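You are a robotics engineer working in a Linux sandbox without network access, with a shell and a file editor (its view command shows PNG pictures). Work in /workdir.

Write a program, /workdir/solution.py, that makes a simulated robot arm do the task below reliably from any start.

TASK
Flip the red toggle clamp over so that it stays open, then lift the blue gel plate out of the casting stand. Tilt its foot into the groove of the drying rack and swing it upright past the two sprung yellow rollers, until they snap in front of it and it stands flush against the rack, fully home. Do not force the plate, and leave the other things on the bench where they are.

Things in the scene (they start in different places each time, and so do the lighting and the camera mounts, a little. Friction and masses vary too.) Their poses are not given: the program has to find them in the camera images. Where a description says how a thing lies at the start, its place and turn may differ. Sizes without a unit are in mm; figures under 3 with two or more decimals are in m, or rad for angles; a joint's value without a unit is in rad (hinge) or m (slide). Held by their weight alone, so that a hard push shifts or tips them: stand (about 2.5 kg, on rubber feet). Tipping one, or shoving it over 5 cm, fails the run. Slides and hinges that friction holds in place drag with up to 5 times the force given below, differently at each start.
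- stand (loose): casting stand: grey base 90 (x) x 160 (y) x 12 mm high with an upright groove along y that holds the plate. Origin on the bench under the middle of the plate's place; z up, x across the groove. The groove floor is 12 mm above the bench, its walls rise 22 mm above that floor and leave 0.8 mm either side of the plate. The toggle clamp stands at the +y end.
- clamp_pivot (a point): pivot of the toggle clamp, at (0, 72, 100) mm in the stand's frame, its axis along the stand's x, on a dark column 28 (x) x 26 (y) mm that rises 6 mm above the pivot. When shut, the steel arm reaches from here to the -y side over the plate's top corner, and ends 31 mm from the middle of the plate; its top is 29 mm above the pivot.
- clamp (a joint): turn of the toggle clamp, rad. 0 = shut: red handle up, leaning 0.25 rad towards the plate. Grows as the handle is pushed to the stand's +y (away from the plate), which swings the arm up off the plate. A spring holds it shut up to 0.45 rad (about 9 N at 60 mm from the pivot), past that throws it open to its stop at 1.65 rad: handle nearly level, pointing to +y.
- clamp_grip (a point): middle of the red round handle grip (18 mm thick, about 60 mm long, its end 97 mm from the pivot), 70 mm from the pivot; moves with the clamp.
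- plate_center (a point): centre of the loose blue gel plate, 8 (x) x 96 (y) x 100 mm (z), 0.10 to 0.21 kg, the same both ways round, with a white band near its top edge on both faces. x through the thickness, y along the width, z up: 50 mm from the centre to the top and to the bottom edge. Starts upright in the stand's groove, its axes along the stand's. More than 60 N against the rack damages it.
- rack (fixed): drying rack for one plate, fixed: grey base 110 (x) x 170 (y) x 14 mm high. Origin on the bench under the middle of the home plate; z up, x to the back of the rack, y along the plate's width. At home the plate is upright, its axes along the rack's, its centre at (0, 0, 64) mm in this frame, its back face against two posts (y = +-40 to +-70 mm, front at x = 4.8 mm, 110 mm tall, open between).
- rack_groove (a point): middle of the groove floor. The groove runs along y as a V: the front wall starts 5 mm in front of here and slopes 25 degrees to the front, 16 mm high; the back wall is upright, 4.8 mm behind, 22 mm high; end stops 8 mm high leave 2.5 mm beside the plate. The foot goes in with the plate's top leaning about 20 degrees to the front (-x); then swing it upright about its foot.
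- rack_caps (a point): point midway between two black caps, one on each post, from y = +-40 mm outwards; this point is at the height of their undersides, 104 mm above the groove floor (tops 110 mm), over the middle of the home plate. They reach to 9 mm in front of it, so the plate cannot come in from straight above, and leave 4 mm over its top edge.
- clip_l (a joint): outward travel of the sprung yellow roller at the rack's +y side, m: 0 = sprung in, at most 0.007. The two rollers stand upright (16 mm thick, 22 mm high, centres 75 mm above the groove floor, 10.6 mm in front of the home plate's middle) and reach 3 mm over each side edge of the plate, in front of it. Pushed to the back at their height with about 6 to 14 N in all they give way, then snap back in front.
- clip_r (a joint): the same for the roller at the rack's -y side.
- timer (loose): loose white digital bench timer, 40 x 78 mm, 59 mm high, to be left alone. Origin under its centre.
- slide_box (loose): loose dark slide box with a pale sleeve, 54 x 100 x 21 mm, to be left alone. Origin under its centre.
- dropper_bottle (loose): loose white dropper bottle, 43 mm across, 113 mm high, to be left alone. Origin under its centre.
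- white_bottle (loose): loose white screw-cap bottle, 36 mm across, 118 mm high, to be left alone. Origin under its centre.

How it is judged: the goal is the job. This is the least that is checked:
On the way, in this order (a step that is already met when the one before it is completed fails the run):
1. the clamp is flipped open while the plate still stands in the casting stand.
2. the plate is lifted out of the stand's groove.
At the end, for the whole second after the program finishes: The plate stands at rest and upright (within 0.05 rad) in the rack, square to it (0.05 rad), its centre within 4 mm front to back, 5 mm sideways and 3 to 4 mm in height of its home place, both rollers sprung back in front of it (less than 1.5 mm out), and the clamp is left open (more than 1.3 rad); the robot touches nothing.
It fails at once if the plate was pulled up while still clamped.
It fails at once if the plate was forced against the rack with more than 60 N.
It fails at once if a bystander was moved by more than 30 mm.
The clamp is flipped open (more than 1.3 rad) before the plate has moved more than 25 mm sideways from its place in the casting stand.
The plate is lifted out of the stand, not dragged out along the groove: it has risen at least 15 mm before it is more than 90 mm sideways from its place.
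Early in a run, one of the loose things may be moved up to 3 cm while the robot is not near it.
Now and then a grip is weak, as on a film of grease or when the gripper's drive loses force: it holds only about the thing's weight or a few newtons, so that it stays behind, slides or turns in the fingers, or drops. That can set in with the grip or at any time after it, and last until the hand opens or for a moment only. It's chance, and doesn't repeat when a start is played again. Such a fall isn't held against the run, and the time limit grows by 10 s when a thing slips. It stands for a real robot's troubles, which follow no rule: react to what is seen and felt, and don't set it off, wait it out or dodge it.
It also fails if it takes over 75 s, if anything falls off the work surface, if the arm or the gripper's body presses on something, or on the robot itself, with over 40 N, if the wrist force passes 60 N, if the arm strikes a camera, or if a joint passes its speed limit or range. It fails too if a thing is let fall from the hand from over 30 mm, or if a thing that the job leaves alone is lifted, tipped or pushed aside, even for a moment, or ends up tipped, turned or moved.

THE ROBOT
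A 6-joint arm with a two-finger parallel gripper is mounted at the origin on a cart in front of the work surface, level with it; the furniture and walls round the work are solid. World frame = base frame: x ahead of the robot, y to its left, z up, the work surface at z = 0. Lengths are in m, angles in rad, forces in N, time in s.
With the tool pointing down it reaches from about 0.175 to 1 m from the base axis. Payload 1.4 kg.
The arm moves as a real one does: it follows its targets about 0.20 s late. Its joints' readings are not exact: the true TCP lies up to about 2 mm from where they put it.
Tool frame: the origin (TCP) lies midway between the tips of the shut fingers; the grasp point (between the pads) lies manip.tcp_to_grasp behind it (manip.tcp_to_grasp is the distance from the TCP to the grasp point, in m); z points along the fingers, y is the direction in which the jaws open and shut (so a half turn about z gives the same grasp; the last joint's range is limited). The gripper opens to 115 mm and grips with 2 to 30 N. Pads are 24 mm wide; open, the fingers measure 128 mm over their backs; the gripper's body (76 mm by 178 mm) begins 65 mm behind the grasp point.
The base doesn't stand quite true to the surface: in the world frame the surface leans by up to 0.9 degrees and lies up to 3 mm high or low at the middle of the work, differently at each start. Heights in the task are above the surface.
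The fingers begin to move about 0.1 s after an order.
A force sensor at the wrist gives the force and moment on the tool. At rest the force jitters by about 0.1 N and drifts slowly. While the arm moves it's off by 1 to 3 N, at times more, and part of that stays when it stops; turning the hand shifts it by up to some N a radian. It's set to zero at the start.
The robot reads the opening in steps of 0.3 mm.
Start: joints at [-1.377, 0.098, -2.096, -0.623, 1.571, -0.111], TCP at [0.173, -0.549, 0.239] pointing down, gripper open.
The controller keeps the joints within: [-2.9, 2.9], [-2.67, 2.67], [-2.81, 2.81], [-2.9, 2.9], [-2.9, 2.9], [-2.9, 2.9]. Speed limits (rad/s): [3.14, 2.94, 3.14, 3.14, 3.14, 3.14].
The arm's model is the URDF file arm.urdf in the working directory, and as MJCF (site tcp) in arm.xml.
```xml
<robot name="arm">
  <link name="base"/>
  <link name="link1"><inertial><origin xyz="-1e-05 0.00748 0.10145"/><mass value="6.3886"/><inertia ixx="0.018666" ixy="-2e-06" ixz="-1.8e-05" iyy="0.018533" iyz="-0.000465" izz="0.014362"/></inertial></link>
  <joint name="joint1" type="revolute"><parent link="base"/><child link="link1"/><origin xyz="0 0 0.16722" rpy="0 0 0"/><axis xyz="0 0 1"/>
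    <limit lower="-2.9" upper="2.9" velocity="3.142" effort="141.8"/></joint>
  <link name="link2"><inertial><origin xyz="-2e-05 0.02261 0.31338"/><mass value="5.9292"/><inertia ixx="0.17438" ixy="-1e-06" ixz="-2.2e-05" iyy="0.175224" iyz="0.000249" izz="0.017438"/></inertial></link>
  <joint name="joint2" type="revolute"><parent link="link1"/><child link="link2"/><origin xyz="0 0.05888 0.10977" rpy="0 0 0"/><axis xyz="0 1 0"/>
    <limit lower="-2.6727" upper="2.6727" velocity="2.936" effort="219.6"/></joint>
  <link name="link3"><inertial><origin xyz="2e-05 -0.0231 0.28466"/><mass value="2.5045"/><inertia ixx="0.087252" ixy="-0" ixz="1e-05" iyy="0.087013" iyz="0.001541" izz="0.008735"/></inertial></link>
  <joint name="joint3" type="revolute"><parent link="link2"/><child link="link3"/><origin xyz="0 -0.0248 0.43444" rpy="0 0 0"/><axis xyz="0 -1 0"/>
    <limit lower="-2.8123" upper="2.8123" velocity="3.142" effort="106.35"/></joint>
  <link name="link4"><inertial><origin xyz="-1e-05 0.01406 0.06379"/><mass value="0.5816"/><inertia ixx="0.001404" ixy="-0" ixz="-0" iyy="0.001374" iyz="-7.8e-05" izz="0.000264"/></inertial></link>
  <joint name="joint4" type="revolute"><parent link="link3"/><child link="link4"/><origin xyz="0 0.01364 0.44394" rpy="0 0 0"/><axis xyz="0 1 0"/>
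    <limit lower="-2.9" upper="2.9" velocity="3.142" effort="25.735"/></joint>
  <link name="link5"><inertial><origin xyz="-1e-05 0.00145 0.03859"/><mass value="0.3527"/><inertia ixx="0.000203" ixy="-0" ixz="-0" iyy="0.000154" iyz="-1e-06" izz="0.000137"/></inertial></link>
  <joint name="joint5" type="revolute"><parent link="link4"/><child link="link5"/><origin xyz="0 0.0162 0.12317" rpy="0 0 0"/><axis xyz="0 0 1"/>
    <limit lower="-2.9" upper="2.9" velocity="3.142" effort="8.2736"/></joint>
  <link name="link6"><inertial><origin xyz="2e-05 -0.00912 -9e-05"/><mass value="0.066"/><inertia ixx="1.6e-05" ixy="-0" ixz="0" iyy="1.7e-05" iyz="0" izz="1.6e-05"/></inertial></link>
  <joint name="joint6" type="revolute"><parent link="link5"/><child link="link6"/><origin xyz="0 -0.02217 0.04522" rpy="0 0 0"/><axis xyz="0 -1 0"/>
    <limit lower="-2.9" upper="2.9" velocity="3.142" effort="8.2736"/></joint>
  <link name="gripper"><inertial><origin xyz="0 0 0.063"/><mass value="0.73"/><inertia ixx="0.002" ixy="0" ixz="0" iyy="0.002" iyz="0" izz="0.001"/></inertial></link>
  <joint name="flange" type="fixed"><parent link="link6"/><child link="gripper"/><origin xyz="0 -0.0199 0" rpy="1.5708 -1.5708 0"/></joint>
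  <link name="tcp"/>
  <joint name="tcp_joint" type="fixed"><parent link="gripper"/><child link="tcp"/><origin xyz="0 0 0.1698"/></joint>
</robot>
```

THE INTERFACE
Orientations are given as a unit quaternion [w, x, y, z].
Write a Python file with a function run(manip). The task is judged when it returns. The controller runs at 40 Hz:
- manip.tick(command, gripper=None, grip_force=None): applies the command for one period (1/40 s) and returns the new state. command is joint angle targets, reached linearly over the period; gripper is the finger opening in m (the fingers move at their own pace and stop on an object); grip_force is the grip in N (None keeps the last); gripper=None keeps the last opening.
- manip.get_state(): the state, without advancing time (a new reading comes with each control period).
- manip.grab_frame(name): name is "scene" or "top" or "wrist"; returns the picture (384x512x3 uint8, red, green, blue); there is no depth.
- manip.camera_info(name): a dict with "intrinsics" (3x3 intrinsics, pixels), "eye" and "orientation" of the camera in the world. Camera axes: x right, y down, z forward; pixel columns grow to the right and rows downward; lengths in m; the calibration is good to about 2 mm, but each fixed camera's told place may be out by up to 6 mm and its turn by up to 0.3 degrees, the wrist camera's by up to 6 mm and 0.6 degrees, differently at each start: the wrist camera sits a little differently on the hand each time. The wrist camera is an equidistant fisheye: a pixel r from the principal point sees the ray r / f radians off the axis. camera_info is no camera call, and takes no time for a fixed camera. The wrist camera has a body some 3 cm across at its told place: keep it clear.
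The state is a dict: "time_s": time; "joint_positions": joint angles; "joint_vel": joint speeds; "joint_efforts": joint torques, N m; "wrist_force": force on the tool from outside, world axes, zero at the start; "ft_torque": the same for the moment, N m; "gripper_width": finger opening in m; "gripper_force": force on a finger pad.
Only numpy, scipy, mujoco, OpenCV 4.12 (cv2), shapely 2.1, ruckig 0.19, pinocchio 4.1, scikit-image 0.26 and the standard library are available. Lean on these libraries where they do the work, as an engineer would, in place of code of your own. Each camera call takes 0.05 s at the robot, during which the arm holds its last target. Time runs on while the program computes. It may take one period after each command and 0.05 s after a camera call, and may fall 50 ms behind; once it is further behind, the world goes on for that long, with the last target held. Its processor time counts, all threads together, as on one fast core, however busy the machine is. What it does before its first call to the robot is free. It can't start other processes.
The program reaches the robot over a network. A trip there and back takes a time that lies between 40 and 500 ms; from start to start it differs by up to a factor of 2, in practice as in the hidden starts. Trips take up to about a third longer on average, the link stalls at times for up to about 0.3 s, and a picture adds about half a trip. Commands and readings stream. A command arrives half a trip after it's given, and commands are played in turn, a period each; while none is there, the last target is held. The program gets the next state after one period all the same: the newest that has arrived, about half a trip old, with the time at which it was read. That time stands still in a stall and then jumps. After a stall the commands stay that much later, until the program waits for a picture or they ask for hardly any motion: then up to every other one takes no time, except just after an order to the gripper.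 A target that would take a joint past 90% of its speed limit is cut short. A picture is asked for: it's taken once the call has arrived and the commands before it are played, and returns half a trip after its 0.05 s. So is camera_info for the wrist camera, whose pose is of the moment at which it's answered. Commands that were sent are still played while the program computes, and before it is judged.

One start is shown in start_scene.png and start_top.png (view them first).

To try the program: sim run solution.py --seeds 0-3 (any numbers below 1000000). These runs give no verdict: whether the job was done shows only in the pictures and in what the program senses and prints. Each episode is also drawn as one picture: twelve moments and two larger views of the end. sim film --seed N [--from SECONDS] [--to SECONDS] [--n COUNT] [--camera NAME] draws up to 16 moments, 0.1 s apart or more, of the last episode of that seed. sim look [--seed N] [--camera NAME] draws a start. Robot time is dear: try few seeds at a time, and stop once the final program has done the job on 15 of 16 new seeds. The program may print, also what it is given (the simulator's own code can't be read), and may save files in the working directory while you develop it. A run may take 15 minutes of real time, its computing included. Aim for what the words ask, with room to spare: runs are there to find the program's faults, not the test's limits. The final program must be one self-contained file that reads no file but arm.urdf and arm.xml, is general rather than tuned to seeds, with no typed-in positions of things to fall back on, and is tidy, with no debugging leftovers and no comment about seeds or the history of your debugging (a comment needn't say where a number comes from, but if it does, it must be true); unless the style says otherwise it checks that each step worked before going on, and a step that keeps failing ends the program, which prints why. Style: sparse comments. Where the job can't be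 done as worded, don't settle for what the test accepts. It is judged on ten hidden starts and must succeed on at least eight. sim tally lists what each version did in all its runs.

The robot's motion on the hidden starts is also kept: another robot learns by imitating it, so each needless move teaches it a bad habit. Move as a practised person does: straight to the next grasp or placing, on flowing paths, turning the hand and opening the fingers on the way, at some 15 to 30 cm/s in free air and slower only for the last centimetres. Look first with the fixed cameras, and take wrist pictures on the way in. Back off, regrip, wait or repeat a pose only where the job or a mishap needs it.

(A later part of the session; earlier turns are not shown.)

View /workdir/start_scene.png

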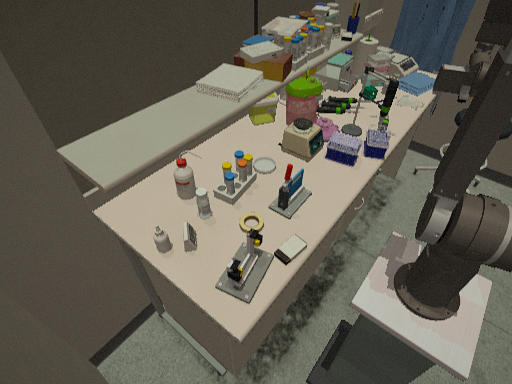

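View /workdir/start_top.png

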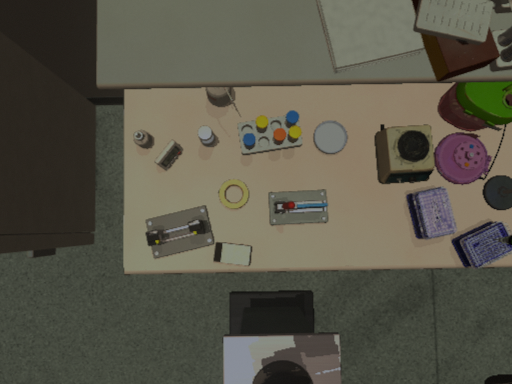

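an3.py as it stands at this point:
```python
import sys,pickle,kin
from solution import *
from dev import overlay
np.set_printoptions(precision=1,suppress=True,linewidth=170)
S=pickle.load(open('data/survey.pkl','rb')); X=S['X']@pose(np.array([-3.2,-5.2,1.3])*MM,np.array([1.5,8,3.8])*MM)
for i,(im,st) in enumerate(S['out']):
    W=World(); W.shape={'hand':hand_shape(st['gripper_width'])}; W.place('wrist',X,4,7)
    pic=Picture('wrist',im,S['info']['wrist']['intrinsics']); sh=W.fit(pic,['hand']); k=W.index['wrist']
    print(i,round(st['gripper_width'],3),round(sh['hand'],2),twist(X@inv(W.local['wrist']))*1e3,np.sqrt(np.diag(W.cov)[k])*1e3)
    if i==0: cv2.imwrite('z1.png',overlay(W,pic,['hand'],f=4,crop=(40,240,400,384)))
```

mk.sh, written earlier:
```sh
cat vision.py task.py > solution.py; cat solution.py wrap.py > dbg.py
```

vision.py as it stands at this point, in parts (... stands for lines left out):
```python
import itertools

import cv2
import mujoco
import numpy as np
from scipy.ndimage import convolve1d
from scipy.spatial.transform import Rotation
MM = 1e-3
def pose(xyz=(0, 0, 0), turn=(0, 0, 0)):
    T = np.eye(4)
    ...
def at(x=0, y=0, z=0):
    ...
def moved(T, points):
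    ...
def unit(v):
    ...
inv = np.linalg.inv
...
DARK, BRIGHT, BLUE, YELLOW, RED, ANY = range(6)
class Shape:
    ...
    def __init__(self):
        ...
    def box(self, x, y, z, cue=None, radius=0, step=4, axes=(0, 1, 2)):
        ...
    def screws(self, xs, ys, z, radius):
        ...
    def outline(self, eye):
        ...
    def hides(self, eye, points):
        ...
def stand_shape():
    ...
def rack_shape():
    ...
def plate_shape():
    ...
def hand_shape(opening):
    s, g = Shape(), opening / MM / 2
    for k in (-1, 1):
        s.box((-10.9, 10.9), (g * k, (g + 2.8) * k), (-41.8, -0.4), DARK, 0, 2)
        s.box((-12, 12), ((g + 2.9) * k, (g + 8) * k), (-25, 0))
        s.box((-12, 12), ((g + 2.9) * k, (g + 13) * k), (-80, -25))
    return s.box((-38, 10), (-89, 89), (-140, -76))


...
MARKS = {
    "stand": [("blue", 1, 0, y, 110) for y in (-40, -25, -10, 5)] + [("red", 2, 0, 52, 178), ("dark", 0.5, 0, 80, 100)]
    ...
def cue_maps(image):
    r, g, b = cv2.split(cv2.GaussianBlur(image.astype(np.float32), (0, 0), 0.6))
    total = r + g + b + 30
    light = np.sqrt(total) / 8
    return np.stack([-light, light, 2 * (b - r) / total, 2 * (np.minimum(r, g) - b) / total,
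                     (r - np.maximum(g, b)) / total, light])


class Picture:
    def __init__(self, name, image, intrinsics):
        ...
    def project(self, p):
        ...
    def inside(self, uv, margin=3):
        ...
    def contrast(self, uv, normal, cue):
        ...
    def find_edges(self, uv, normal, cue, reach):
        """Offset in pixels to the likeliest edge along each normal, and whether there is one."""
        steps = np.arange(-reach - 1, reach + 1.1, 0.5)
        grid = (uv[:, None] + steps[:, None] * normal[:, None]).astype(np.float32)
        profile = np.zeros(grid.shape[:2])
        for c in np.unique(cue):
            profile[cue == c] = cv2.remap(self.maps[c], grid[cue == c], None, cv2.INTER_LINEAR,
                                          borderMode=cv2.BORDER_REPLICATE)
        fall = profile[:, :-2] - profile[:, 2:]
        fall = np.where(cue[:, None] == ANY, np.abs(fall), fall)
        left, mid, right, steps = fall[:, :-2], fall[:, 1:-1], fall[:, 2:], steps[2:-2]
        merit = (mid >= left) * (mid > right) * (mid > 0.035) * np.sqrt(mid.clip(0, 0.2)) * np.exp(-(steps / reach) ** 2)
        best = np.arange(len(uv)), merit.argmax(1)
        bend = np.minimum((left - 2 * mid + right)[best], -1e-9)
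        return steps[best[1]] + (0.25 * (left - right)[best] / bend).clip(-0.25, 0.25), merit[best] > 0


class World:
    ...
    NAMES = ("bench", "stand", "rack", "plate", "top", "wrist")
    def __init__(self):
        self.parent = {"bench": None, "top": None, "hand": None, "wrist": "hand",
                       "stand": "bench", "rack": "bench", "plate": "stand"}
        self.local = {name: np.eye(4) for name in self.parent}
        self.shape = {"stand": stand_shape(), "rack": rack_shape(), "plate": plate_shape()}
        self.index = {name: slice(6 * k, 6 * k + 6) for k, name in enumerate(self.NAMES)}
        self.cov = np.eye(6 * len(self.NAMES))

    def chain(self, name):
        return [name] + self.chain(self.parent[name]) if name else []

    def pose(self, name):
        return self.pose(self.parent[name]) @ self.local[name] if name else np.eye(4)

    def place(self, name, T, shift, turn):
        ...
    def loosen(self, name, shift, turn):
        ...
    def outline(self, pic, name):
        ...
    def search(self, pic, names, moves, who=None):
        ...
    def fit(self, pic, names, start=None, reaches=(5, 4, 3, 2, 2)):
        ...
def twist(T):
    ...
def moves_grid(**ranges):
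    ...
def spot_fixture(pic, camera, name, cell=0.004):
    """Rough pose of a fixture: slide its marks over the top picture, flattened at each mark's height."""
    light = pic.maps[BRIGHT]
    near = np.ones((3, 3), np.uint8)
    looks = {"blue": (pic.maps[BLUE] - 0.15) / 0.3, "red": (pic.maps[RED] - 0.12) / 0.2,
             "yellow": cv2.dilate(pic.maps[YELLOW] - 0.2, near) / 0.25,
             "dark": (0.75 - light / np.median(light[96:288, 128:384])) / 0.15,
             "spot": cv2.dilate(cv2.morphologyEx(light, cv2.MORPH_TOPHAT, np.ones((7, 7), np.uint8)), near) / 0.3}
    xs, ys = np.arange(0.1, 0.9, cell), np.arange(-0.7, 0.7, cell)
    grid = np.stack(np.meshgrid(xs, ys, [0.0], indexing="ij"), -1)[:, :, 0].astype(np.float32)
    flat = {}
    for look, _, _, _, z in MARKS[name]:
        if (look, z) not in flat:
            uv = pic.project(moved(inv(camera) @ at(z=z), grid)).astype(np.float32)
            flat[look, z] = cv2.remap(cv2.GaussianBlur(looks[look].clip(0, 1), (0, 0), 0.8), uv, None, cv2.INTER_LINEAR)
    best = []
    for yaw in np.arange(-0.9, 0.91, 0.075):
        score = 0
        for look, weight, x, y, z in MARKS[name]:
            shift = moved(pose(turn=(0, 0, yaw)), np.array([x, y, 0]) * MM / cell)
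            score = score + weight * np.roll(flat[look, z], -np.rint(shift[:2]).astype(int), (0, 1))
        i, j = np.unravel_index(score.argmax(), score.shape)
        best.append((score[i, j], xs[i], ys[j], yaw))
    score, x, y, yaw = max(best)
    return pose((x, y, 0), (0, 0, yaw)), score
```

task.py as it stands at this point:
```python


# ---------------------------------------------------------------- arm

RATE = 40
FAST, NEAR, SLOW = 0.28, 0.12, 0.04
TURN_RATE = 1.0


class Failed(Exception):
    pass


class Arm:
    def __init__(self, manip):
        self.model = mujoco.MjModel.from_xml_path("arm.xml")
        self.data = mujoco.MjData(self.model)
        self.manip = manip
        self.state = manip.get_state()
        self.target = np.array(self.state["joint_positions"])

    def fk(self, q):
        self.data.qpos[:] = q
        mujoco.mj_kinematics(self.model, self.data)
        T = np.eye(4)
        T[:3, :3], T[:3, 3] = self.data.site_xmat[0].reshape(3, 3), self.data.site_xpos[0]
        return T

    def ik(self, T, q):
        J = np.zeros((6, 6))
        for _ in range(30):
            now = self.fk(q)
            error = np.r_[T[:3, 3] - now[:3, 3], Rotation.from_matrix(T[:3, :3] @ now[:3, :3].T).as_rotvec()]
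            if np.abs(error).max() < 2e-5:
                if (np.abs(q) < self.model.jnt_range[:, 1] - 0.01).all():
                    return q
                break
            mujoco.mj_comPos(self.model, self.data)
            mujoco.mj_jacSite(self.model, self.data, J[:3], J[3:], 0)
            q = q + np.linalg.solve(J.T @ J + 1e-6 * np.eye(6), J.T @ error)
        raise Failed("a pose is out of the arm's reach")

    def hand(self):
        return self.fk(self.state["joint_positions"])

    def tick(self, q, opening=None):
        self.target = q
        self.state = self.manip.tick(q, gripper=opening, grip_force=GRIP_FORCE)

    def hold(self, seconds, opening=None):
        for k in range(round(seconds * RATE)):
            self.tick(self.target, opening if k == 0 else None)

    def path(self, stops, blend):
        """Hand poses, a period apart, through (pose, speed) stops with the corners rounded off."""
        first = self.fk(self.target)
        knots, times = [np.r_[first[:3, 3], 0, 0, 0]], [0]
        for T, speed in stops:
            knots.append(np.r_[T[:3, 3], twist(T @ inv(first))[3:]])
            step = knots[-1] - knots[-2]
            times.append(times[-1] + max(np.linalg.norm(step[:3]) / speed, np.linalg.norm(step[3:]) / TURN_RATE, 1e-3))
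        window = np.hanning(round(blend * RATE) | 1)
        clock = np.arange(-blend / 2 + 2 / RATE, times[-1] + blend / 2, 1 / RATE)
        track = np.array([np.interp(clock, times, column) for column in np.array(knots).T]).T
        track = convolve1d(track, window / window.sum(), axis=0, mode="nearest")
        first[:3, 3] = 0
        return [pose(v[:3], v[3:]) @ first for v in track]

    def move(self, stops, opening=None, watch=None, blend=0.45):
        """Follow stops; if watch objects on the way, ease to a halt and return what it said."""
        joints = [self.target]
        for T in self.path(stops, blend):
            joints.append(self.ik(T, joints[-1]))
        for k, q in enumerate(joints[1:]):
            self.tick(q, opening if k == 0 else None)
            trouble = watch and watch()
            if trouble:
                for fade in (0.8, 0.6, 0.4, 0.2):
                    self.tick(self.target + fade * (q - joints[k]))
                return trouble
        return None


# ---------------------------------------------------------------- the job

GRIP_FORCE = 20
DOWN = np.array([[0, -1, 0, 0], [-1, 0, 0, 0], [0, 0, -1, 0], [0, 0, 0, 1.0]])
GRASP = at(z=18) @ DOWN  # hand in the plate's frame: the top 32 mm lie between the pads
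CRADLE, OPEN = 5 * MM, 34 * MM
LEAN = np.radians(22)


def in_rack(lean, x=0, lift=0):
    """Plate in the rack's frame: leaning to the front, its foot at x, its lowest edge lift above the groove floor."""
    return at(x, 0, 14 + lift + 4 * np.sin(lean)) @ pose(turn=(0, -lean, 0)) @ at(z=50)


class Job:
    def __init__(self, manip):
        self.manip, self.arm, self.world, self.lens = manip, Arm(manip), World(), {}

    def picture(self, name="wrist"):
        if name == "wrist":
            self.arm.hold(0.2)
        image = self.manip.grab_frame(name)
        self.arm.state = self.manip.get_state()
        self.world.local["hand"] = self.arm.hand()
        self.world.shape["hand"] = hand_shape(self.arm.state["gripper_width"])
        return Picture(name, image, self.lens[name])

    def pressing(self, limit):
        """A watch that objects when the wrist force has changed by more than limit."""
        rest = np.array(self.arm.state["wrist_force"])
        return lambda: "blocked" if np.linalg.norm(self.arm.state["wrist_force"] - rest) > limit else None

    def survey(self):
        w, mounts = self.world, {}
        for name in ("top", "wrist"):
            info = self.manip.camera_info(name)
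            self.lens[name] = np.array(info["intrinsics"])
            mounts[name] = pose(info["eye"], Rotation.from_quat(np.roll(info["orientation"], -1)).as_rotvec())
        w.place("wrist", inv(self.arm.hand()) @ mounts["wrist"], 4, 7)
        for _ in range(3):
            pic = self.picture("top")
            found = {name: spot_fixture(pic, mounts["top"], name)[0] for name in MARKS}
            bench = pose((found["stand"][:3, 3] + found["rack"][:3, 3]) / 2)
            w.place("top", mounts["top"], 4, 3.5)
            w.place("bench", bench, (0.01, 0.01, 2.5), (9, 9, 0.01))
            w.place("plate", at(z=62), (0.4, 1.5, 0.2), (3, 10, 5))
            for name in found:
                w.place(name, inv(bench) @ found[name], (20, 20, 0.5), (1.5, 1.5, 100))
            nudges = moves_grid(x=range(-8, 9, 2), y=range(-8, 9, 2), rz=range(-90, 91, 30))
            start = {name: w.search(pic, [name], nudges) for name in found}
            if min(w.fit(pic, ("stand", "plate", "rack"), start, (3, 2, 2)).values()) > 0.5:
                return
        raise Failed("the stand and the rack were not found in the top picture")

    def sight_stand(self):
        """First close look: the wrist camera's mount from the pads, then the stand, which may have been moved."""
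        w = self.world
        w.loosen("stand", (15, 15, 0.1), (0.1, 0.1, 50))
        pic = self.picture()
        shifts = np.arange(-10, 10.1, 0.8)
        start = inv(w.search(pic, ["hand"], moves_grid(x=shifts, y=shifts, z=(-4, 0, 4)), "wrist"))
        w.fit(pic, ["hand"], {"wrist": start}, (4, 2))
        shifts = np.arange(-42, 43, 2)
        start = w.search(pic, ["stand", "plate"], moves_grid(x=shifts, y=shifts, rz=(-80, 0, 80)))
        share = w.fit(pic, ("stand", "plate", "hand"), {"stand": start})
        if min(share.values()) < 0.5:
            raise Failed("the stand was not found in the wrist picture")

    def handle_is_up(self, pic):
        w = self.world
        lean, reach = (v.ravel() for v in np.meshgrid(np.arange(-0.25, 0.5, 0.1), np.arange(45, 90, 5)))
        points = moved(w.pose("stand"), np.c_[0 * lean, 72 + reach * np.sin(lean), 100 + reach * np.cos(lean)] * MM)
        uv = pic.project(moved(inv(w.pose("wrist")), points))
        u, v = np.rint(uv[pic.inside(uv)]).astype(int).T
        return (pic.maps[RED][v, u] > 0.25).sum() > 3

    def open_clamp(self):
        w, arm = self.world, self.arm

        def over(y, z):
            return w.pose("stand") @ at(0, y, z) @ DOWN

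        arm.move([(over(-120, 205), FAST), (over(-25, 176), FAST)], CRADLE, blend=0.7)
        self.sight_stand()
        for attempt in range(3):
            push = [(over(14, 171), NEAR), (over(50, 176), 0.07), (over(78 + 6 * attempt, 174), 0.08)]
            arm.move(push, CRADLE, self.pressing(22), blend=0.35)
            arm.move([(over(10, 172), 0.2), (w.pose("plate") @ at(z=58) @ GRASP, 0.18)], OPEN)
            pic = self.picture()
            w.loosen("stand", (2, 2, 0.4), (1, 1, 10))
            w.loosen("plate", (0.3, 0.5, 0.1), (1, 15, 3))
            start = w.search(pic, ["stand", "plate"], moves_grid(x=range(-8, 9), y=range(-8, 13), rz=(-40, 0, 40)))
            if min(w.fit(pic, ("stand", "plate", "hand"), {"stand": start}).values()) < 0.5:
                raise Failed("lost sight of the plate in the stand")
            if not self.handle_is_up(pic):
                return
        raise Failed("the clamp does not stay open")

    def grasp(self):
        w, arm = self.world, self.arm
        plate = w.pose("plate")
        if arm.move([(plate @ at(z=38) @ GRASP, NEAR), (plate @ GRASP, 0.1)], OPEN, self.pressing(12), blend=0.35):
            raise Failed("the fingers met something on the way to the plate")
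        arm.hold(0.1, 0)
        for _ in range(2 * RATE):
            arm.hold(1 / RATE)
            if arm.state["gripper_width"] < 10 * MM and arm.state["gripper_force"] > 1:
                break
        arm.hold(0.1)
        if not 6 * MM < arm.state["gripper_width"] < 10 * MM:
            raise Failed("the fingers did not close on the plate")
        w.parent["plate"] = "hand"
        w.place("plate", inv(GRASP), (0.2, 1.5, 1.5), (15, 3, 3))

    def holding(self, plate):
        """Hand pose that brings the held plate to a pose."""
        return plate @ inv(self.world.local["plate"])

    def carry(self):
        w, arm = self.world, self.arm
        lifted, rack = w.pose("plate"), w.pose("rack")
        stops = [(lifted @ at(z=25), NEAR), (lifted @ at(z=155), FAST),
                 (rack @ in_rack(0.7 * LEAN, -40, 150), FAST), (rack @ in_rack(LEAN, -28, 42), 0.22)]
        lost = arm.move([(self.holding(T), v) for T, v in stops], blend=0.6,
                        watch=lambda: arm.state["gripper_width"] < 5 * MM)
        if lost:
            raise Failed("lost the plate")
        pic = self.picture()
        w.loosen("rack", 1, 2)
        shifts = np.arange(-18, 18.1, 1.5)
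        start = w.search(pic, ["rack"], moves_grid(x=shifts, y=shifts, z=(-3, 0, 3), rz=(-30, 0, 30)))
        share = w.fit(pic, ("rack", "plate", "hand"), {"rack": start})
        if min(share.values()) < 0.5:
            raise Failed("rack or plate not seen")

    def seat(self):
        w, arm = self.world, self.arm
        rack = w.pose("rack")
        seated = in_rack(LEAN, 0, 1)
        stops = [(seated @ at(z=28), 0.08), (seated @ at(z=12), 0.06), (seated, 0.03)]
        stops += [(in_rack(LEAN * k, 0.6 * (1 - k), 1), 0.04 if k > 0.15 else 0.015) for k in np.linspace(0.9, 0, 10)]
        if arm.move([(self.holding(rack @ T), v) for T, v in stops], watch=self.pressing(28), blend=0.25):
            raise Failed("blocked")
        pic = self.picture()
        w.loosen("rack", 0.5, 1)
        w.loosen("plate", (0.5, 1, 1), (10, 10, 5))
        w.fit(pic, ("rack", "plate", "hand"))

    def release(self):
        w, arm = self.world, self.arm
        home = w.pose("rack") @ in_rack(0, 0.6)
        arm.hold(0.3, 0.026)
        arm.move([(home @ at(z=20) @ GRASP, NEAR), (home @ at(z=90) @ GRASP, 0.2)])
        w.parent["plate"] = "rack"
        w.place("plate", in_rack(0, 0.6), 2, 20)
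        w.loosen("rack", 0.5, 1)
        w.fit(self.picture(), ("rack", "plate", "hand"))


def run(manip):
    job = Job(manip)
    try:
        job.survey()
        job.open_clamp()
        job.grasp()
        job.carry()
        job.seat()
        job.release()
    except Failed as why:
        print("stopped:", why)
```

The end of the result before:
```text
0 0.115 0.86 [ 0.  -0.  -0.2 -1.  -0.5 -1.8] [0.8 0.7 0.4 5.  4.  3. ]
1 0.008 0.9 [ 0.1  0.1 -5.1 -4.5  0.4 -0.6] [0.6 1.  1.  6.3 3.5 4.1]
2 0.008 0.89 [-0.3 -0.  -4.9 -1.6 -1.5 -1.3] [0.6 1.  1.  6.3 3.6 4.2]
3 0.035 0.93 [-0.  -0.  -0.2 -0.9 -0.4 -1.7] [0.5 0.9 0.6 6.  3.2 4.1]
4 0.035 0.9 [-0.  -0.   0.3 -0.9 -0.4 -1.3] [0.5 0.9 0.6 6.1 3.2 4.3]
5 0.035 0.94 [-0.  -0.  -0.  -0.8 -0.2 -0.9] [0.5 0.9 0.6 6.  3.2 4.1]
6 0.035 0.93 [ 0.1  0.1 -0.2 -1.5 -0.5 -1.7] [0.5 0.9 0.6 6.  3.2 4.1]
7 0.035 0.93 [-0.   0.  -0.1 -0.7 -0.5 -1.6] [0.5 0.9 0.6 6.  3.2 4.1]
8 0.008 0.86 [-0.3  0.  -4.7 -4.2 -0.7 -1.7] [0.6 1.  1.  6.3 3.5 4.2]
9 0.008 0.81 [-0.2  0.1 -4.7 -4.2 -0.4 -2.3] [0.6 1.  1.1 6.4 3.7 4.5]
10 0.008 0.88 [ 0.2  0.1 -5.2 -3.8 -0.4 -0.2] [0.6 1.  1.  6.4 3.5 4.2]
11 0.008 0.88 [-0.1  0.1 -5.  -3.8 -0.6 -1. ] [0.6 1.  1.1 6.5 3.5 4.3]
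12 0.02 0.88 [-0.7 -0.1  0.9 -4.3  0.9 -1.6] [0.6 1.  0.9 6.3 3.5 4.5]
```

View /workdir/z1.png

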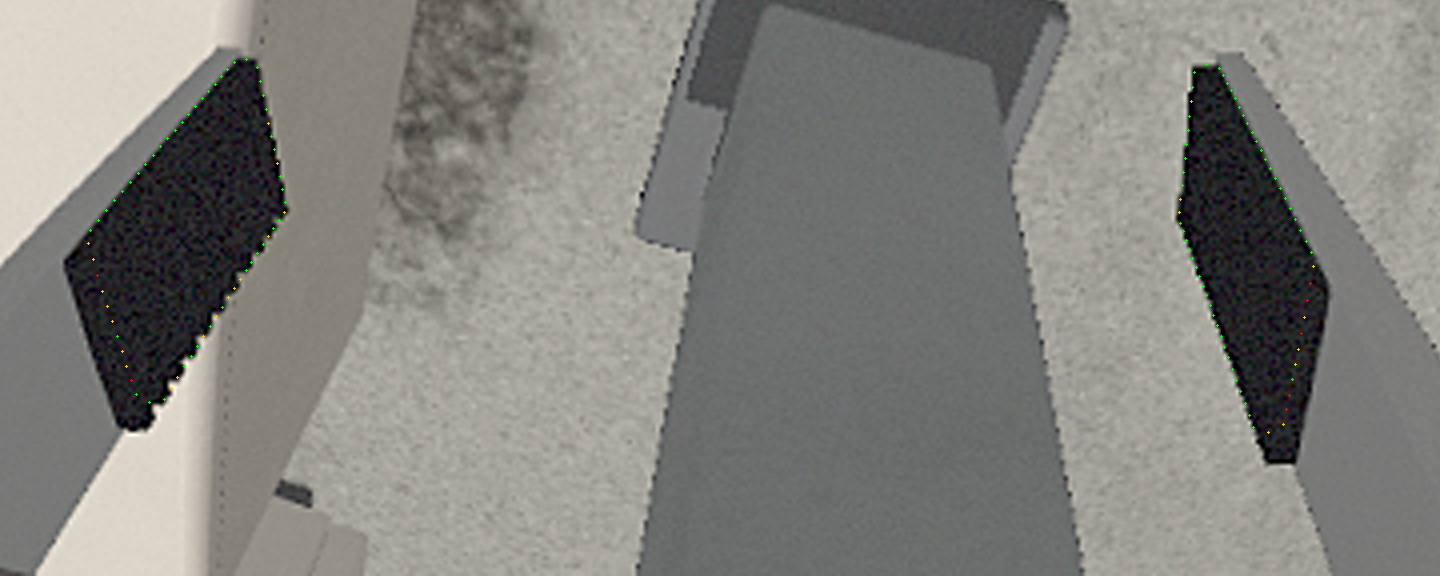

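```bash
cd /workdir; sed -i 's/pad_l=41.5/pad_l=45.5/' patchG.py; sed -i 's|light = np.sqrt(total) / 8|light = np.sqrt(total + 60) / 7.5|' vision.py; OMP_NUM_THREADS=1 python cal2.py
```

```text
0.551770123532801 4736
0.2683023834943483 4845
0.22789518122799735 4916
0.19903518200951992 4818
0.1896237937957231 4889
pad_w 10.63 0.05
pad_t 2.78 0.02
pad_l 46.79 0.4
pad_e 0.44 0.4
pad_r -0.54 0.08
[-3.2 -5.2  1.4  1.6  8.   3.7]
[[ 0.   0.  -0.   0.  -0.   0. ]
 [-0.8  0.4 -0.  -0.2 -1.1 -0.6]
 [ 0.2 -0.1 -0.  -0.1  0.2  0.1]
 [-0.1 -0.3 -0.1 -0.1  0.2  0.5]
 [-0.1  0.   0.5 -0.  -0.   0.5]
 [-0.1  0.1 -0.4  0.3 -0.4 -0.2]
 [-0.   0.5  0.1 -0.5 -0.1 -1. ]
 [-0.1  0.1 -0.3  0.  -0.2 -0.5]
 [ 0.1 -0.3 -0.2 -0.3  0.1 -0. ]
 [ 0.1 -0.   0.2  0.1  0.4 -0.1]
 [ 0.  -0.3 -0.1 -0.1  0.5  0.3]
 [ 0.3 -0.7  0.5  0.1  0.  -0. ]
 [-0.2  0.2 -0.2  0.3 -0.   0.1]]
[array([ 472.7,  161.5,    2.9,    9.2,   -2.6, -295.1]), array([ 488.8, -164.1,   -0.1,   10.1,   -4. ,  134.9])]
```

```bash
cd /workdir; python - <<'E'
s=open('vision.py').read()
s=s.replace("s.box((-10.9, 10.9), (g * k, (g + 2.8) * k), (-41.8, -0.4), DARK, 0, 2)","s.box((-10.85, 10.85), (g * k, (g + 2.8) * k), (-46.9, -0.3), DARK, 0, 2)")
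s=s.replace("import itertools","import copy\nimport itertools")
s=s.replace("(mid > 0.035) *","(mid > faintest) *").replace("        merit = ","        faintest = np.where(cue[:, None] == BLUE, 0.08, 0.035)\n        merit = ")
s=s.replace('''    def chain(self''','''    def copy(self):
        other = copy.copy(self)
        other.parent, other.local, other.cov = dict(self.parent), dict(self.local), self.cov.copy()
        return other

    def chain(self''')
s=s.replace("return pose((x, y, 0), (0, 0, yaw)), score","return pose((x, y, 0), (0, 0, yaw))").replace("score, x, y, yaw = max(best)","_, x, y, yaw = max(best)")
open('vision.py','w').write(s)
s=open('task.py').read()
s=s[:s.index("# ---------------------------------------------------------------- the job")]
s=s.replace("FAST, NEAR, SLOW = 0.28, 0.12, 0.04\nTURN_RATE = 1.0","FAST, NEAR = 0.28, 0.12\nTURN_RATE = 1.0\nGRIP_FORCE = 15")
s=s.replace('''class Failed(Exception):
    pass
''','''class Failed(Exception):
    """The job cannot go on."""


class Slipped(Exception):
    """The plate has to be found and gripped afresh."""
''')
s=s.replace('''        raise Failed("a pose is out of the arm's reach")
''','''        return None
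''')
s=s.replace('''            joints.append(self.ik(T, joints[-1]))
''','''            joints.append(self.ik(T, joints[-1]))
            if joints[-1] is None:
                raise Failed("a pose is out of the arm's reach")
''')
s=s.replace('''    def hand(self):''','''    def reaches(self, T):
        q = self.target
        for step in self.path([(T, 2.0)], 0.1)[::2] + [T]:
            q = self.ik(step, q, limits=step is T)
            if q is None:
                return False
        return True

    def hand(self):''')
s=s.replace("def ik(self, T, q):","def ik(self, T, q, limits=True):").replace('''                if (np.abs(q) < self.model.jnt_range[:, 1] - 0.01).all():
                    return q
                break
''','''                return None if limits and (np.abs(q) > self.model.jnt_range[:, 1] - 0.012).any() else q
''')
s+='''# ---------------------------------------------------------------- the job

DOWN = np.array([[0, -1, 0, 0], [-1, 0, 0, 0], [0, 0, -1, 0], [0, 0, 0, 1.0]])
GRASP = at(z=18) @ DOWN  # hand in the plate's frame: the top 32 mm lie between the pads
NARROW, OPEN = 5 * MM, 34 * MM
LEAN = np.radians(22)
SEEN = 0.55  # least share of an outline that must lie on edges


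def in_rack(lean, x=0, lift=0):
    """Plate in the rack's frame: leaning to the front, its foot at x, its lowest edge lift above the groove floor."""
    return at(x, 0, 14 + lift + 4 * np.sin(lean)) @ pose(turn=(0, -lean, 0)) @ at(z=50)


def about(T, moves):
    return T @ moves @ inv(T)


class Job:
    def __init__(self, manip):
        self.manip, self.arm, self.world, self.lens = manip, Arm(manip), World(), {}

    # ---- looking and feeling

    def picture(self, name="wrist"):
        if name == "wrist":
            self.arm.hold(0.2)
        image = self.manip.grab_frame(name)
        self.arm.state = self.manip.get_state()
        self.world.local["hand"] = self.arm.hand()
        self.world.shape["hand"] = hand_shape(self.arm.state["gripper_width"])
        return Picture(name, image, self.lens[name])

    def guard(self, limit, loaded=False):
        """A watch for a change in the wrist force beyond limit and, if loaded, for the fingers closing on nothing."""
        rest = np.array(self.arm.state["wrist_force"])

        def watch():
            if loaded and self.arm.state["gripper_width"] < 5 * MM:
                return "lost"
            return "blocked" if np.linalg.norm(self.arm.state["wrist_force"] - rest) > limit else None
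        return watch

    def survey(self):
        w, mounts = self.world, {}
        for name in ("top", "wrist"):
            info = self.manip.camera_info(name)
            self.lens[name] = np.array(info["intrinsics"])
            mounts[name] = pose(info["eye"], Rotation.from_quat(np.roll(info["orientation"], -1)).as_rotvec())
        w.place("wrist", inv(self.arm.hand()) @ mounts["wrist"], 4, 7)
        for _ in range(3):
            pic = self.picture("top")
            found = {name: spot_fixture(pic, mounts["top"], name) for name in MARKS}
            bench = pose((found["stand"][:3, 3] + found["rack"][:3, 3]) / 2)
            w.place("top", mounts["top"], 4, 3.5)
            w.place("bench", bench, (0.01, 0.01, 2.5), (9, 9, 0.01))
            w.place("plate", at(z=62), (0.4, 1.5, 0.2), (3, 10, 5))
            for name in found:
                w.place(name, inv(bench) @ found[name], (20, 20, 0.5), (1.5, 1.5, 100))
            nudges = moves_grid(x=range(-8, 9, 2), y=range(-8, 9, 2), rz=range(-90, 91, 30))
            start = {name: w.search(pic, [name], nudges) for name in found}
            if min(w.fit(pic, ("stand", "plate", "rack"), start, (3, 2, 2)).values()) > SEEN:
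                return
        raise Failed("the stand and the rack were not found in the top picture")

    def sight_stand(self):
        """First close look: the wrist camera's mount from the pads, then the stand, which may have been moved."""
        self.world.loosen("stand", (15, 15, 0.1), (0.1, 0.1, 50))
        for _ in range(2):
            pic, w = self.picture(), self.world.copy()
            shifts = np.arange(-10, 10.1, 0.8)
            start = inv(w.search(pic, ["hand"], moves_grid(x=shifts, y=shifts, z=(-4, 0, 4)), "wrist"))
            w.fit(pic, ["hand"], {"wrist": start}, (5, 4, 2))
            shifts = np.arange(-42, 43, 2)
            start = w.search(pic, ["stand", "plate"], moves_grid(x=shifts, y=shifts, rz=(-80, 0, 80)))
            if min(w.fit(pic, ("stand", "plate", "hand"), {"stand": start}).values()) > SEEN:
                self.world = w
                return
        raise Failed("the stand was not found in the wrist picture")

    def sight(self, pic, name, spread):
        """Refit a fixture that lies within spread mm of where it is thought to be."""
        w = self.world
        w.loosen(name, (1, 1, 0.6), (1.5, 1.5, 3))
        shifts = np.linspace(-spread, spread, 2 * round(spread / 1.5) + 1)
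        start = w.search(pic, [name], moves_grid(x=shifts, y=shifts, z=(-3, 0, 3), rz=(-30, 0, 30)))
        if w.fit(pic, [name], {name: start})[name] < SEEN:
            raise Failed(f"the {name} was not found in the wrist picture")

    def sight_plate(self, pic, places):
        """Fit the plate in each of places in turn and keep the best; returns that place, or None."""
        best = SEEN, None, self.world
        for place in places:
            for local, moves, shift, turn in self.guesses(place):
                w = self.world.copy()
                w.parent["plate"] = place
                w.place("plate", local, shift, turn)
                if len(w.outline(pic, "plate")[0]) < 25:
                    continue
                if moves is not None:
                    w.local["plate"] = local @ w.search(pic, ["plate"], moves)
                share = w.fit(pic, ["plate"])["plate"]
                if share > 0.85:
                    self.world = w
                    return place
                if share > best[0]:
                    best = share, place, w
        self.world = best[2]
        return best[1]

    def guesses(self, place):
        """Ways in which the plate may sit in a place: pose, moves to search from it, and uncertainty after that."""
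        if place == "hand":
            held = self.world.local["plate"] if self.world.parent["plate"] == "hand" else inv(GRASP)
            yield held, None, (0.2, 1.5, 1.5), (12, 3, 3)
            slides = moves_grid(y=np.arange(-9, 9.1, 1.5), z=range(-30, 9, 2), rx=range(-120, 121, 30))
            for turn in (0, -0.26, 0.26, -0.52, 0.52):
                yield inv(GRASP) @ about(at(z=35), pose(turn=(turn, 0, 0))), about(at(z=35), slides), \\
                    (0.3, 4, 4), (60, 4, 4)
        elif place == "stand":
            yield at(z=62), None, (0.5, 1.5, 0.3), (3, 15, 6)
            moves = moves_grid(y=range(-14, 15, 2), z=range(0, 25, 3), rx=range(-160, 161, 40), ry=range(-75, 76, 25))
            yield at(z=62), about(at(z=-50), moves), (1, 3, 3), (40, 20, 10)
        else:
            yield in_rack(0, 0.6), None, (1.5, 1.5, 1), (8, 20, 8)
            moves = moves_grid(x=(-2, 0, 2), y=range(-8, 9, 2), z=(0, 3, 6), ry=range(-120, 121, 12))
            for lean in (0.45, 0.22, 0.05):
                yield in_rack(lean), about(at(z=-50), moves), (1.5, 2, 2), (30, 20, 10)

    def handle_is_up(self, pic):
        w = self.world
        lean, reach = (v.ravel() for v in np.meshgrid(np.arange(-0.25, 0.5, 0.1), np.arange(45, 90, 5)))
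        points = moved(w.pose("stand"), np.c_[0 * lean, 72 + reach * np.sin(lean), 100 + reach * np.cos(lean)] * MM)
        uv = pic.project(moved(inv(w.pose("wrist")), points))
        u, v = np.rint(uv[pic.inside(uv)]).astype(int).T
        return (pic.maps[RED][v, u] > 0.25).sum() > 3

    def seating(self):
        """The plate's lean in the rack, whether its foot is down in the groove, and whether it is home."""
        T = inv(self.world.pose("rack")) @ self.world.pose("plate")
        foot, waist = moved(T, np.array([[0, 0, -50], [0, 0, 25]]) * MM) / MM
        roll, pitch, yaw = twist(T)[3:]
        down = abs(foot[0]) < 5 and abs(foot[1]) < 4 and foot[2] < 19.5 and abs(roll) < 0.06
        return -pitch, down, down and foot[2] < 17 and waist[0] > -1.5 and max(abs(pitch), abs(yaw)) < 0.035

    # ---- steps

    def over_stand(self, y, z):
        return self.world.pose("stand") @ at(0, y, z) @ DOWN

    def holding(self, plate):
        """Hand pose that brings the held plate to a pose."""
        return plate @ inv(self.world.local["plate"])

    def open_clamp(self):
        arm, over = self.arm, self.over_stand
        arm.move([(over(-120, 205), FAST), (over(-30, 176), FAST)], OPEN, blend=0.7)
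        self.sight_stand()
        for attempt in range(3):
            push = [(over(14, 171), NEAR), (over(50, 176), 0.07), (over(78 + 6 * attempt, 174), 0.08)]
            arm.move(push, NARROW, self.guard(25), blend=0.35)
            arm.move([(over(10, 173), 0.2), (over(0, 138), 0.18)], OPEN)
            pic = self.picture()
            self.world.loosen("stand", (3, 3, 0), (0, 0, 20))
            self.sight(pic, "stand", 12)
            if not self.sight_plate(pic, ["stand"]):
                raise Failed("the plate is no longer in the stand")
            if not self.handle_is_up(pic):
                return
        raise Failed("the clamp does not stay open")

    def grasp(self):
        w, arm = self.world, self.arm
        grip = w.pose("plate") @ GRASP
        above = -(inv(grip) @ arm.hand())[2, 3] / MM
        stops = [(grip @ at(z=-38), NEAR)] if above > 38 else []
        if arm.move(stops + [(grip, 0.1)], OPEN, self.guard(14), blend=0.35):
            arm.move([(arm.hand() @ at(z=-20), NEAR)])
            raise Slipped("the fingers met something on the way to the plate")
        arm.hold(0.1, 0)
        for _ in range(round(1.5 * RATE)):
            arm.hold(1 / RATE)
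            if arm.state["gripper_width"] < 9.5 * MM:
                break
        arm.hold(0.125)
        if not 6 * MM < arm.state["gripper_width"] < 10 * MM:
            raise Slipped("the fingers did not close on the plate")
        w.parent["plate"] = "hand"
        w.place("plate", inv(GRASP), (0.2, 1.5, 1.5), (12, 3, 3))
        w.local["hand"] = grip

    def carry(self):
        """Lift the plate out of the stand and bring it, leaning, to just in front of and above the rack's groove."""
        w, arm = self.world, self.arm
        start, rack = w.pose("plate"), w.pose("rack")
        lean = next((a for a in (LEAN, 0.3, 0.22) if arm.reaches(self.holding(rack @ in_rack(a, -28, 42)))), 0.15)
        stops = [(start @ at(z=25), NEAR), (start @ at(z=155), FAST),
                 (rack @ in_rack(0.7 * lean, -40, 150), FAST), (rack @ in_rack(lean, -28, 42), 0.22)]
        trouble = arm.move([(self.holding(T), v) for T, v in stops], watch=self.guard(25, True), blend=0.6)
        if trouble == "lost":
            raise Slipped("the plate left the fingers")
        if trouble:
            raise Failed("the plate caught on something on the way to the rack")
        self.sight_held(18)

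    def sight_held(self, spread):
        pic, w = self.picture(), self.world
        if self.arm.state["gripper_width"] < 5 * MM:
            raise Slipped("the plate left the fingers")
        self.sight(pic, "rack", spread)
        place = self.sight_plate(pic, ["hand", "rack"])
        if place != "hand":
            raise Slipped("the plate is loose in the fingers")

    def seat(self):
        """Slide the foot into the groove and swing the plate upright past the rollers."""
        arm = self.arm
        for _ in range(3):
            rack, stops = self.world.pose("rack"), []
            lean, down, _ = self.seating()
            if not down:
                lean, seated = LEAN, in_rack(LEAN, 0, 1)
                stops = [(seated @ at(z=28), 0.08), (seated @ at(z=12), 0.06), (seated, 0.03)]
            stops += [(in_rack(a, 0.8 * (1 - a / LEAN), 1), 0.04 if a > 0.06 else 0.015) for a in np.linspace(lean, 0, 11)]
            trouble = arm.move([(self.holding(rack @ T), v) for T, v in stops], watch=self.guard(26, True), blend=0.25)
            if trouble == "blocked":
                arm.move([(arm.hand() @ at(z=-2), NEAR)], blend=0.15)
            self.sight_held(4.5)
            _, down, home = self.seating()
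            if home:
                return
            if down and not trouble:
                raise Slipped("the plate did not follow the swing")
        raise Failed("the plate does not go into the rack")

    def release(self):
        """Let go and rise clear; returns whether the plate has stayed home."""
        arm = self.arm
        hand = arm.fk(arm.target)
        arm.hold(0.25, 26 * MM)
        arm.move([(hand @ at(z=-20), NEAR), (hand @ at(z=-85), 0.2)])
        pic = self.picture()
        self.world.parent["plate"] = "rack"
        self.world.place("plate", in_rack(0, 0.6), 2, 20)
        self.sight(pic, "rack", 4.5)
        if not (self.sight_plate(pic, ["rack"]) and self.seating()[2]):
            raise Slipped("the plate did not stay home")

    def find_plate(self):
        """Open the fingers and look in the nearer fixture, then in the other."""
        arm, w = self.arm, self.world
        arm.hold(0.4, OPEN)
        w.parent["plate"] = "bench"
        w.place("plate", at(z=-1000), 1, 1)
        away = {name: np.linalg.norm((inv(w.pose(name)) @ arm.hand())[:2, 3]) for name in MARKS}
        for name in sorted(away, key=away.get):
            fixture, hand = self.world.pose(name), arm.fk(arm.target)
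            view = fixture @ (at(z=150) @ DOWN if name == "stand" else in_rack(0.25, 0, 70) @ GRASP)
            if away[name] > 0.1 or name != min(away, key=away.get):
                rise = [(at(z=max(0, 200 - T[2, 3] / MM)) @ T, 0.2) for T in (hand, view)]
                arm.move(rise + [(view, 0.2)])
            elif hand[2, 3] > view[2, 3]:
                arm.move([(view, 0.2)])
            pic = self.picture()
            self.sight(pic, name, 15)
            if self.sight_plate(pic, [name]):
                return
        raise Failed("the plate has fallen and is in neither the stand nor the rack")

    def do(self):
        self.survey()
        self.open_clamp()
        for _ in range(5):
            try:
                in_stand = self.world.parent["plate"] == "stand"
                self.grasp()
                if in_stand:
                    self.carry()
                self.seat()
                self.release()
                return
            except Slipped as why:
                print(why)
                self.find_plate()
        raise Failed("the plate keeps slipping")


def run(manip):
    try:
        Job(manip).do()
        print("done: the plate is home in the rack")
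    except Failed as why:
        print("stopped:", why)
'''
open('task.py','w').write(s)
E
sh mk.sh; python an3.py; sim run dbg.py --seeds 7-14
```

```text
0 0.115 1.0 [ 0.1  0.  -0.3  0.1 -1.5 -0.1] [0.6 0.7 0.3 4.6 3.3 2.3]
1 0.008 1.0 [ 0.   0.1 -0.3 -1.6 -0.5 -1.6] [0.5 1.  0.9 6.1 2.8 4. ]
2 0.008 0.99 [ 0.1  0.  -0.3 -0.4 -0.2 -2.6] [0.5 1.  0.9 6.1 2.8 4.1]
3 0.035 1.0 [ 0.1  0.  -0.3 -1.  -1.3 -3.4] [0.4 0.8 0.4 5.7 2.7 3.9]
4 0.035 0.98 [ 0.1  0.1 -0.2 -1.4 -0.7 -3.3] [0.4 0.8 0.4 5.7 2.8 3.9]
5 0.035 0.99 [ 0.1  0.  -0.2 -1.6 -0.9 -2.2] [0.4 0.8 0.4 5.7 2.7 4. ]
6 0.035 0.99 [ 0.1  0.1 -0.3 -1.4 -1.3 -3. ] [0.4 0.8 0.4 5.7 2.7 3.9]
7 0.035 0.99 [ 0.1  0.  -0.2 -0.9 -1.1 -2.7] [0.4 0.8 0.4 5.7 2.7 3.9]
8 0.008 0.97 [-0.   0.  -0.1 -2.1 -0.  -2.6] [0.5 1.  0.9 6.1 2.9 4.1]
9 0.008 0.92 [-0.   0.  -0.1 -1.8 -0.3 -1.3] [0.5 1.  1.  6.1 3.  4.3]
10 0.008 1.0 [ 0.1  0.  -0.3 -1.2 -0.9 -0.8] [0.5 1.  0.9 6.1 2.8 4. ]
11 0.008 0.99 [ 0.1  0.1 -0.3 -1.8 -0.6 -1.2] [0.5 1.  1.  6.2 2.8 4.1]
12 0.02 0.96 [-0.3  0.   0.4 -2.9  0.5 -4.5] [0.5 0.9 0.6 6.  3.  4.1]
seed 7: ran (16.95 s, 0.54 s of it while the program computed)
  peaks (forces smoothed over 0.04 s; joint_speed as a share of its limit): {'wrist_N': 10.49, 'joint_speed': 0.34}
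  printed:
    0.0 fit stand=0.99 plate=0.86 rack=0.69 dstand[ 0.6 -1.1  0.6 -5.1] drack[ -2.6  -1.1   4.3 -32. ] [array([ 524.4, -113.2, -155.1]), array([541.7, 234.4, 193. ])]
    0.0 >open_clamp
    3.2 fit hand=0.98
    3.2 fit stand=1.00 plate=0.99 hand=0.98 dstand[  1.9   2.4  -1.7 -17.6]
    6.2 fit stand=0.99 dstand[-0.2 -1.4  0.4  0.8]
    6.2 fit plate=1.00
    6.2 >grasp
    7.9 >carry
    11.0 fit rack=0.85 drack[ 3.4  1.3 -0.5 -4.9]
    11.0 fit plate=0.99 inhand[-0.1 -0.1 -1.3 -2.9 -2.5 -0.2]
    11.0 >seat
    13.6 fit rack=0.76 drack[-0.9 -0.1 -0.6 -0.1]
    13.6 fit plate=0.96 inhand[-0.1 -0.1 -1.4 -5.1 -0.4  0.8]
    13.6 >release
    15.3 fit rack=0.89 drack[-0.2 -0.  -0.4 -0.5]
    15.3 fit plate=0.98
    done: the plate is home in the rack
    tag 18511
seed 8: ran (17.96 s, 0.57 s of it while the program computed)
  peaks (forces smoothed over 0.04 s; joint_speed as a share of its limit): {'wrist_N': 11.23, 'joint_speed': 0.4}
  printed:
    0.0 fit stand=1.00 plate=0.83 rack=0.76 dstand[  1.1   0.5   2.  -52.9] drack[ 0.7 -0.3  2.7  3.2] [array([473. , 284.8, 172.1]), array([516.6, -88.3, -71.8])]
    0.0 >open_clamp
    4.3 fit hand=0.96
    4.3 fit stand=1.00 plate=0.98 hand=0.97 dstand[ 2.7  3.9 -2.3 -9.9]
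    7.4 fit stand=0.99 dstand[-0.7 -1.2 -0.   0.1]
    7.4 fit plate=1.00
    7.4 >grasp
    9.0 >carry
    12.2 fit rack=0.80 drack[  3.8  -0.5   0.8 -11.6]
    12.2 fit plate=1.00 inhand[-0.1 -0.3 -1.4 -0.1 -2.1 -0.9]
    12.2 >seat
    14.9 fit rack=0.75 drack[-1.6  0.5 -1.1 -0.6]
    14.9 fit plate=0.96 inhand[-0.1 -0.3 -1.3  1.2  0.1 -0.7]
    14.9 >release
    16.4 fit rack=0.88 drack[-0.1 -0.1 -0.1  0.2]
    16.4 fit plate=0.98
    done: the plate is home in the rack
    tag 10574
seed 9: ran (16.63 s, 0.55 s of it while the program computed)
  peaks (forces smoothed over 0.04 s; joint_speed as a share of its limit): {'wrist_N': 9.79, 'joint_speed': 0.33}
  printed:
    0.0 fit stand=0.92 plate=0.84 rack=0.70 dstand[ 0.   0.4  1.2 23.3] drack[ 1.2 -2.2  2.3 20.3] [array([520. , -35.6, 173.3]), array([529.7, 286.1, 245.3])]
    0.0 >open_clamp
    3.5 fit hand=1.00
    3.5 fit stand=0.96 plate=0.94 hand=1.00 dstand[ -5.1  -0.5  -0.8 -18. ]
    6.4 fit stand=0.93 dstand[-0.1 -0.5  0.3  1.6]
    6.4 fit plate=1.00
    6.4 >grasp
    8.0 >carry
    11.0 fit rack=0.80 drack[-2.9  2.5 -1.9 -3.9]
    11.0 fit plate=1.00 inhand[-0.1 -0.1 -1.6 -2.5 -3.5 -1.8]
    11.0 >seat
    13.5 fit rack=0.74 drack[-0.9 -0.2 -0.5  1.3]
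    13.5 fit plate=0.95 inhand[-0.2 -0.1 -1.7 -2.6 -2.3 -1. ]
    13.5 >release
    15.1 fit rack=0.88 drack[ 0.1 -0.3 -0.3 -0.9]
    15.1 fit plate=0.95
    done: the plate is home in the rack
    tag 31027
seed 10: ran (17.93 s, 0.56 s of it while the program computed)
  peaks (forces smoothed over 0.04 s; joint_speed as a share of its limit): {'wrist_N': 11.57, 'joint_speed': 0.44}
  printed:
    0.0 fit stand=0.99 plate=0.92 rack=0.82 dstand[ 0.8  1.1  3.3 11.2] drack[  1.1  -3.3   1.7 -23.4] [array([ 477.1,  268.9, -213.8]), array([445.8, -82.9, 201.6])]
    0.0 >open_clamp
    4.2 fit hand=0.97
    4.2 fit stand=0.98 plate=1.00 hand=0.97 dstand[-0.8  0.9 -0.3 -6.3]
    7.3 fit stand=0.99 dstand[-0.2 -1.4 -0.6  2.4]
    7.3 fit plate=1.00
    7.3 >grasp
    9.0 >carry
    12.3 fit rack=0.85 drack[-2.4 -2.   0.9 -3.8]
    12.3 fit plate=0.99 inhand[ 0.  -0.2 -0.5  1.8 -1.5 -0.7]
    12.3 >seat
    14.8 fit rack=0.82 drack[-1.2  0.5 -0.7  0.7]
    14.8 fit plate=0.95 inhand[-0.1 -0.2 -0.4  1.   1.7 -0.5]
    14.8 >release
    16.4 fit rack=0.90 drack[-0.2  0.1 -0.6  0.3]
    16.4 fit plate=0.98
    done: the plate is home in the rack
    tag 2229
seed 11: ran (17.82 s, 0.54 s of it while the program computed)
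  peaks (forces smoothed over 0.04 s; joint_speed as a share of its limit): {'wrist_N': 14.25, 'joint_speed': 0.49}
  printed:
    0.0 fit stand=0.91 plate=0.85 rack=0.76 dstand[-1.3 -0.3 -0.  23.3] drack[-3.3 -1.3  0.9  2.3] [array([ 454.6,  292.1, -276.7]), array([ 464.5,  -40.5, -222.7])]
    0.0 >open_clamp
    4.3 fit hand=1.00
    4.3 fit stand=1.00 plate=0.97 hand=1.00 dstand[  7.2   5.   -4.9 -14.2]
    7.4 fit stand=0.99 dstand[ 0.3 -0.6  0.4  1.4]
    7.4 fit plate=1.00
    7.4 >grasp
    9.0 >carry
    12.1 fit rack=0.78 drack[ 4.1  3.   0.2 -4.5]
    12.1 fit plate=0.99 inhand[-0.1 -0.7 -1.1  0.9  0.5 -0.2]
    12.1 >seat
    14.7 fit rack=0.78 drack[-1.7  0.  -1.1  1.5]
    14.7 fit plate=0.95 inhand[-0.2 -0.7 -1.1  3.3  3.5 -0.4]
    14.7 >release
    16.2 fit rack=0.87 drack[-1.1  0.  -0.1 -1. ]
    16.2 fit plate=0.95
    done: the plate is home in the rack
    tag 46998
seed 12: ran (16.25 s, 0.52 s of it while the program computed)
  peaks (forces smoothed over 0.04 s; joint_speed as a share of its limit): {'wrist_N': 16.51, 'joint_speed': 0.45}
  printed:
    0.0 fit stand=0.98 plate=0.82 rack=0.84 dstand[-2.   0.2  3.3 33.5] drack[ 0.8  0.1  1.  -9.7] [array([ 450.1, -235.4, -191.5]), array([ 436.8,  139.9, -234.7])]
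    0.0 >open_clamp
    2.6 fit hand=1.00
    2.6 fit stand=1.00 plate=1.00 hand=1.00 dstand[ 5.  -6.8 -1.9 -8.7]
    5.7 fit stand=1.00 dstand[ 0.3 -1.   0.6  1.2]
    5.7 fit plate=1.00
    5.7 >grasp
    7.2 >carry
    10.6 fit rack=0.84 drack[ 3.9 -5.3 -0.8 -2.9]
    10.6 fit plate=0.98 inhand[-0.1 -0.2 -0.7 -4.2 -0.8  0.1]
    10.6 >seat
    13.2 fit rack=0.80 drack[-1.8 -0.4 -1.   1.2]
    13.2 fit plate=0.92 inhand[-0.1 -0.2 -0.4 -5.6  2.4  1.4]
    13.2 >release
    14.7 fit rack=0.93 drack[-0.1 -0.2 -0.4 -0.5]
    14.7 fit plate=1.00
    done: the plate is home in the rack
    tag 37596
seed 13: ran (16.72 s, 0.48 s of it while the program computed)
  peaks (forces smoothed over 0.04 s; joint_speed as a share of its limit): {'wrist_N': 11.23, 'joint_speed': 0.3}
  printed:
    0.0 fit stand=0.99 plate=0.83 rack=0.71 dstand[ 0.2 -1.8  1.8  5.9] drack[ 0.6  1.7  3.2 -2.3] [array([ 479.9, -133.9, -144.1]), array([ 533.1,  209.5, -302.3])]
    0.0 >open_clamp
    3.0 fit hand=1.00
    3.0 fit stand=0.99 plate=0.99 hand=1.00 dstand[ -2.8  -2.5  -2.2 -11. ]
    5.9 fit stand=0.98 dstand[ 0.2 -0.4  0.4  2.1]
    5.9 fit plate=1.00
    5.9 >grasp
    7.6 >carry
    10.9 fit rack=0.79 drack[-0.8 -0.9 -1.  -5.5]
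    10.9 fit plate=1.00 inhand[-0.1  0.1 -0.8 -4.9 -1.3 -1.2]
    10.9 >seat
    13.4 fit rack=0.78 drack[-1.  -0.1 -0.3  1.8]
    13.4 fit plate=0.97 inhand[-0.2  0.1 -0.7 -5.8  1.6  0.2]
    13.4 >release
    15.2 fit rack=0.89 drack[-0.  -0.3 -0.4 -1.2]
    15.2 fit plate=0.95
    done: the plate is home in the rack
    tag 15017
seed 14: ran (19.02 s, 0.64 s of it while the program computed)
  peaks (forces smoothed over 0.04 s; joint_speed as a share of its limit): {'wrist_N': 32.03, 'joint_speed': 0.38}
  printed:
    0.0 fit stand=0.97 plate=0.83 rack=0.71 dstand[ 0.8 -2.   2.1 -8.1] drack[ -0.3  -2.    1.7 -18.3] [array([453.3, -89.7, 216.9]), array([464. , 250. , 131.7])]
    0.0 >open_clamp
    3.2 fit hand=1.00
    3.2 fit stand=0.97 plate=1.00 hand=0.99 dstand[  1.7  -6.6  -2.5 -10.1]
    6.2 fit stand=0.99 dstand[ 0.5 -0.8  0.3  0.9]
    6.2 fit plate=1.00
    6.2 >grasp
    7.8 >carry
    11.0 fit rack=0.80 drack[ 0.  -4.2 -0.7 -7.3]
    11.0 fit plate=0.97 inhand[-0.4 -0.6 -3.9 -1.9 -4.1 -0.4]
    11.0 >seat
    13.1 fit rack=0.80 drack[-0.7 -0.3 -0.5 -0.4]
    13.1 fit plate=0.96 inhand[-0.4 -0.6 -4.   0.3 -2.9 -0.6]
    14.4 fit rack=0.78 drack[-0.4  0.1 -0.4 -0.4]
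    14.4 fit plate=0.61 inhand[-0.6 -0.7 -3.7 -2.4  2.3  0.1]
    14.4 fit plate=0.98 inhand[-0.6 -0.2 -6.5 -5.8 13.6  0.1]
    15.8 fit rack=0.76 drack[-0.1 -0.1 -0.2  0.4]
    15.8 fit plate=0.94 inhand[-0.5 -0.2 -6.5 -6.6 12.1  0.4]
    15.8 >release
    17.3 fit rack=0.86 drack[-0.9 -0.1 -0.1 -0.2]
    17.3 fit plate=0.98
    done: the plate is home in the rack
    tag 70710
seed 7 drawn, picture: /workdir/pics/film_17_7.png
seed 8 drawn, picture: /workdir/pics/film_17_8.png
seed 9 drawn, picture: /workdir/pics/film_17_9.png
seed 10 drawn, picture: /workdir/pics/film_17_10.png
seed 11 drawn, picture: /workdir/pics/film_17_11.png
seed 12 drawn, picture: /workdir/pics/film_17_12.png
seed 13 drawn, picture: /workdir/pics/film_17_13.png
seed 14 drawn, picture: /workdir/pics/film_17_14.png
8 run
```

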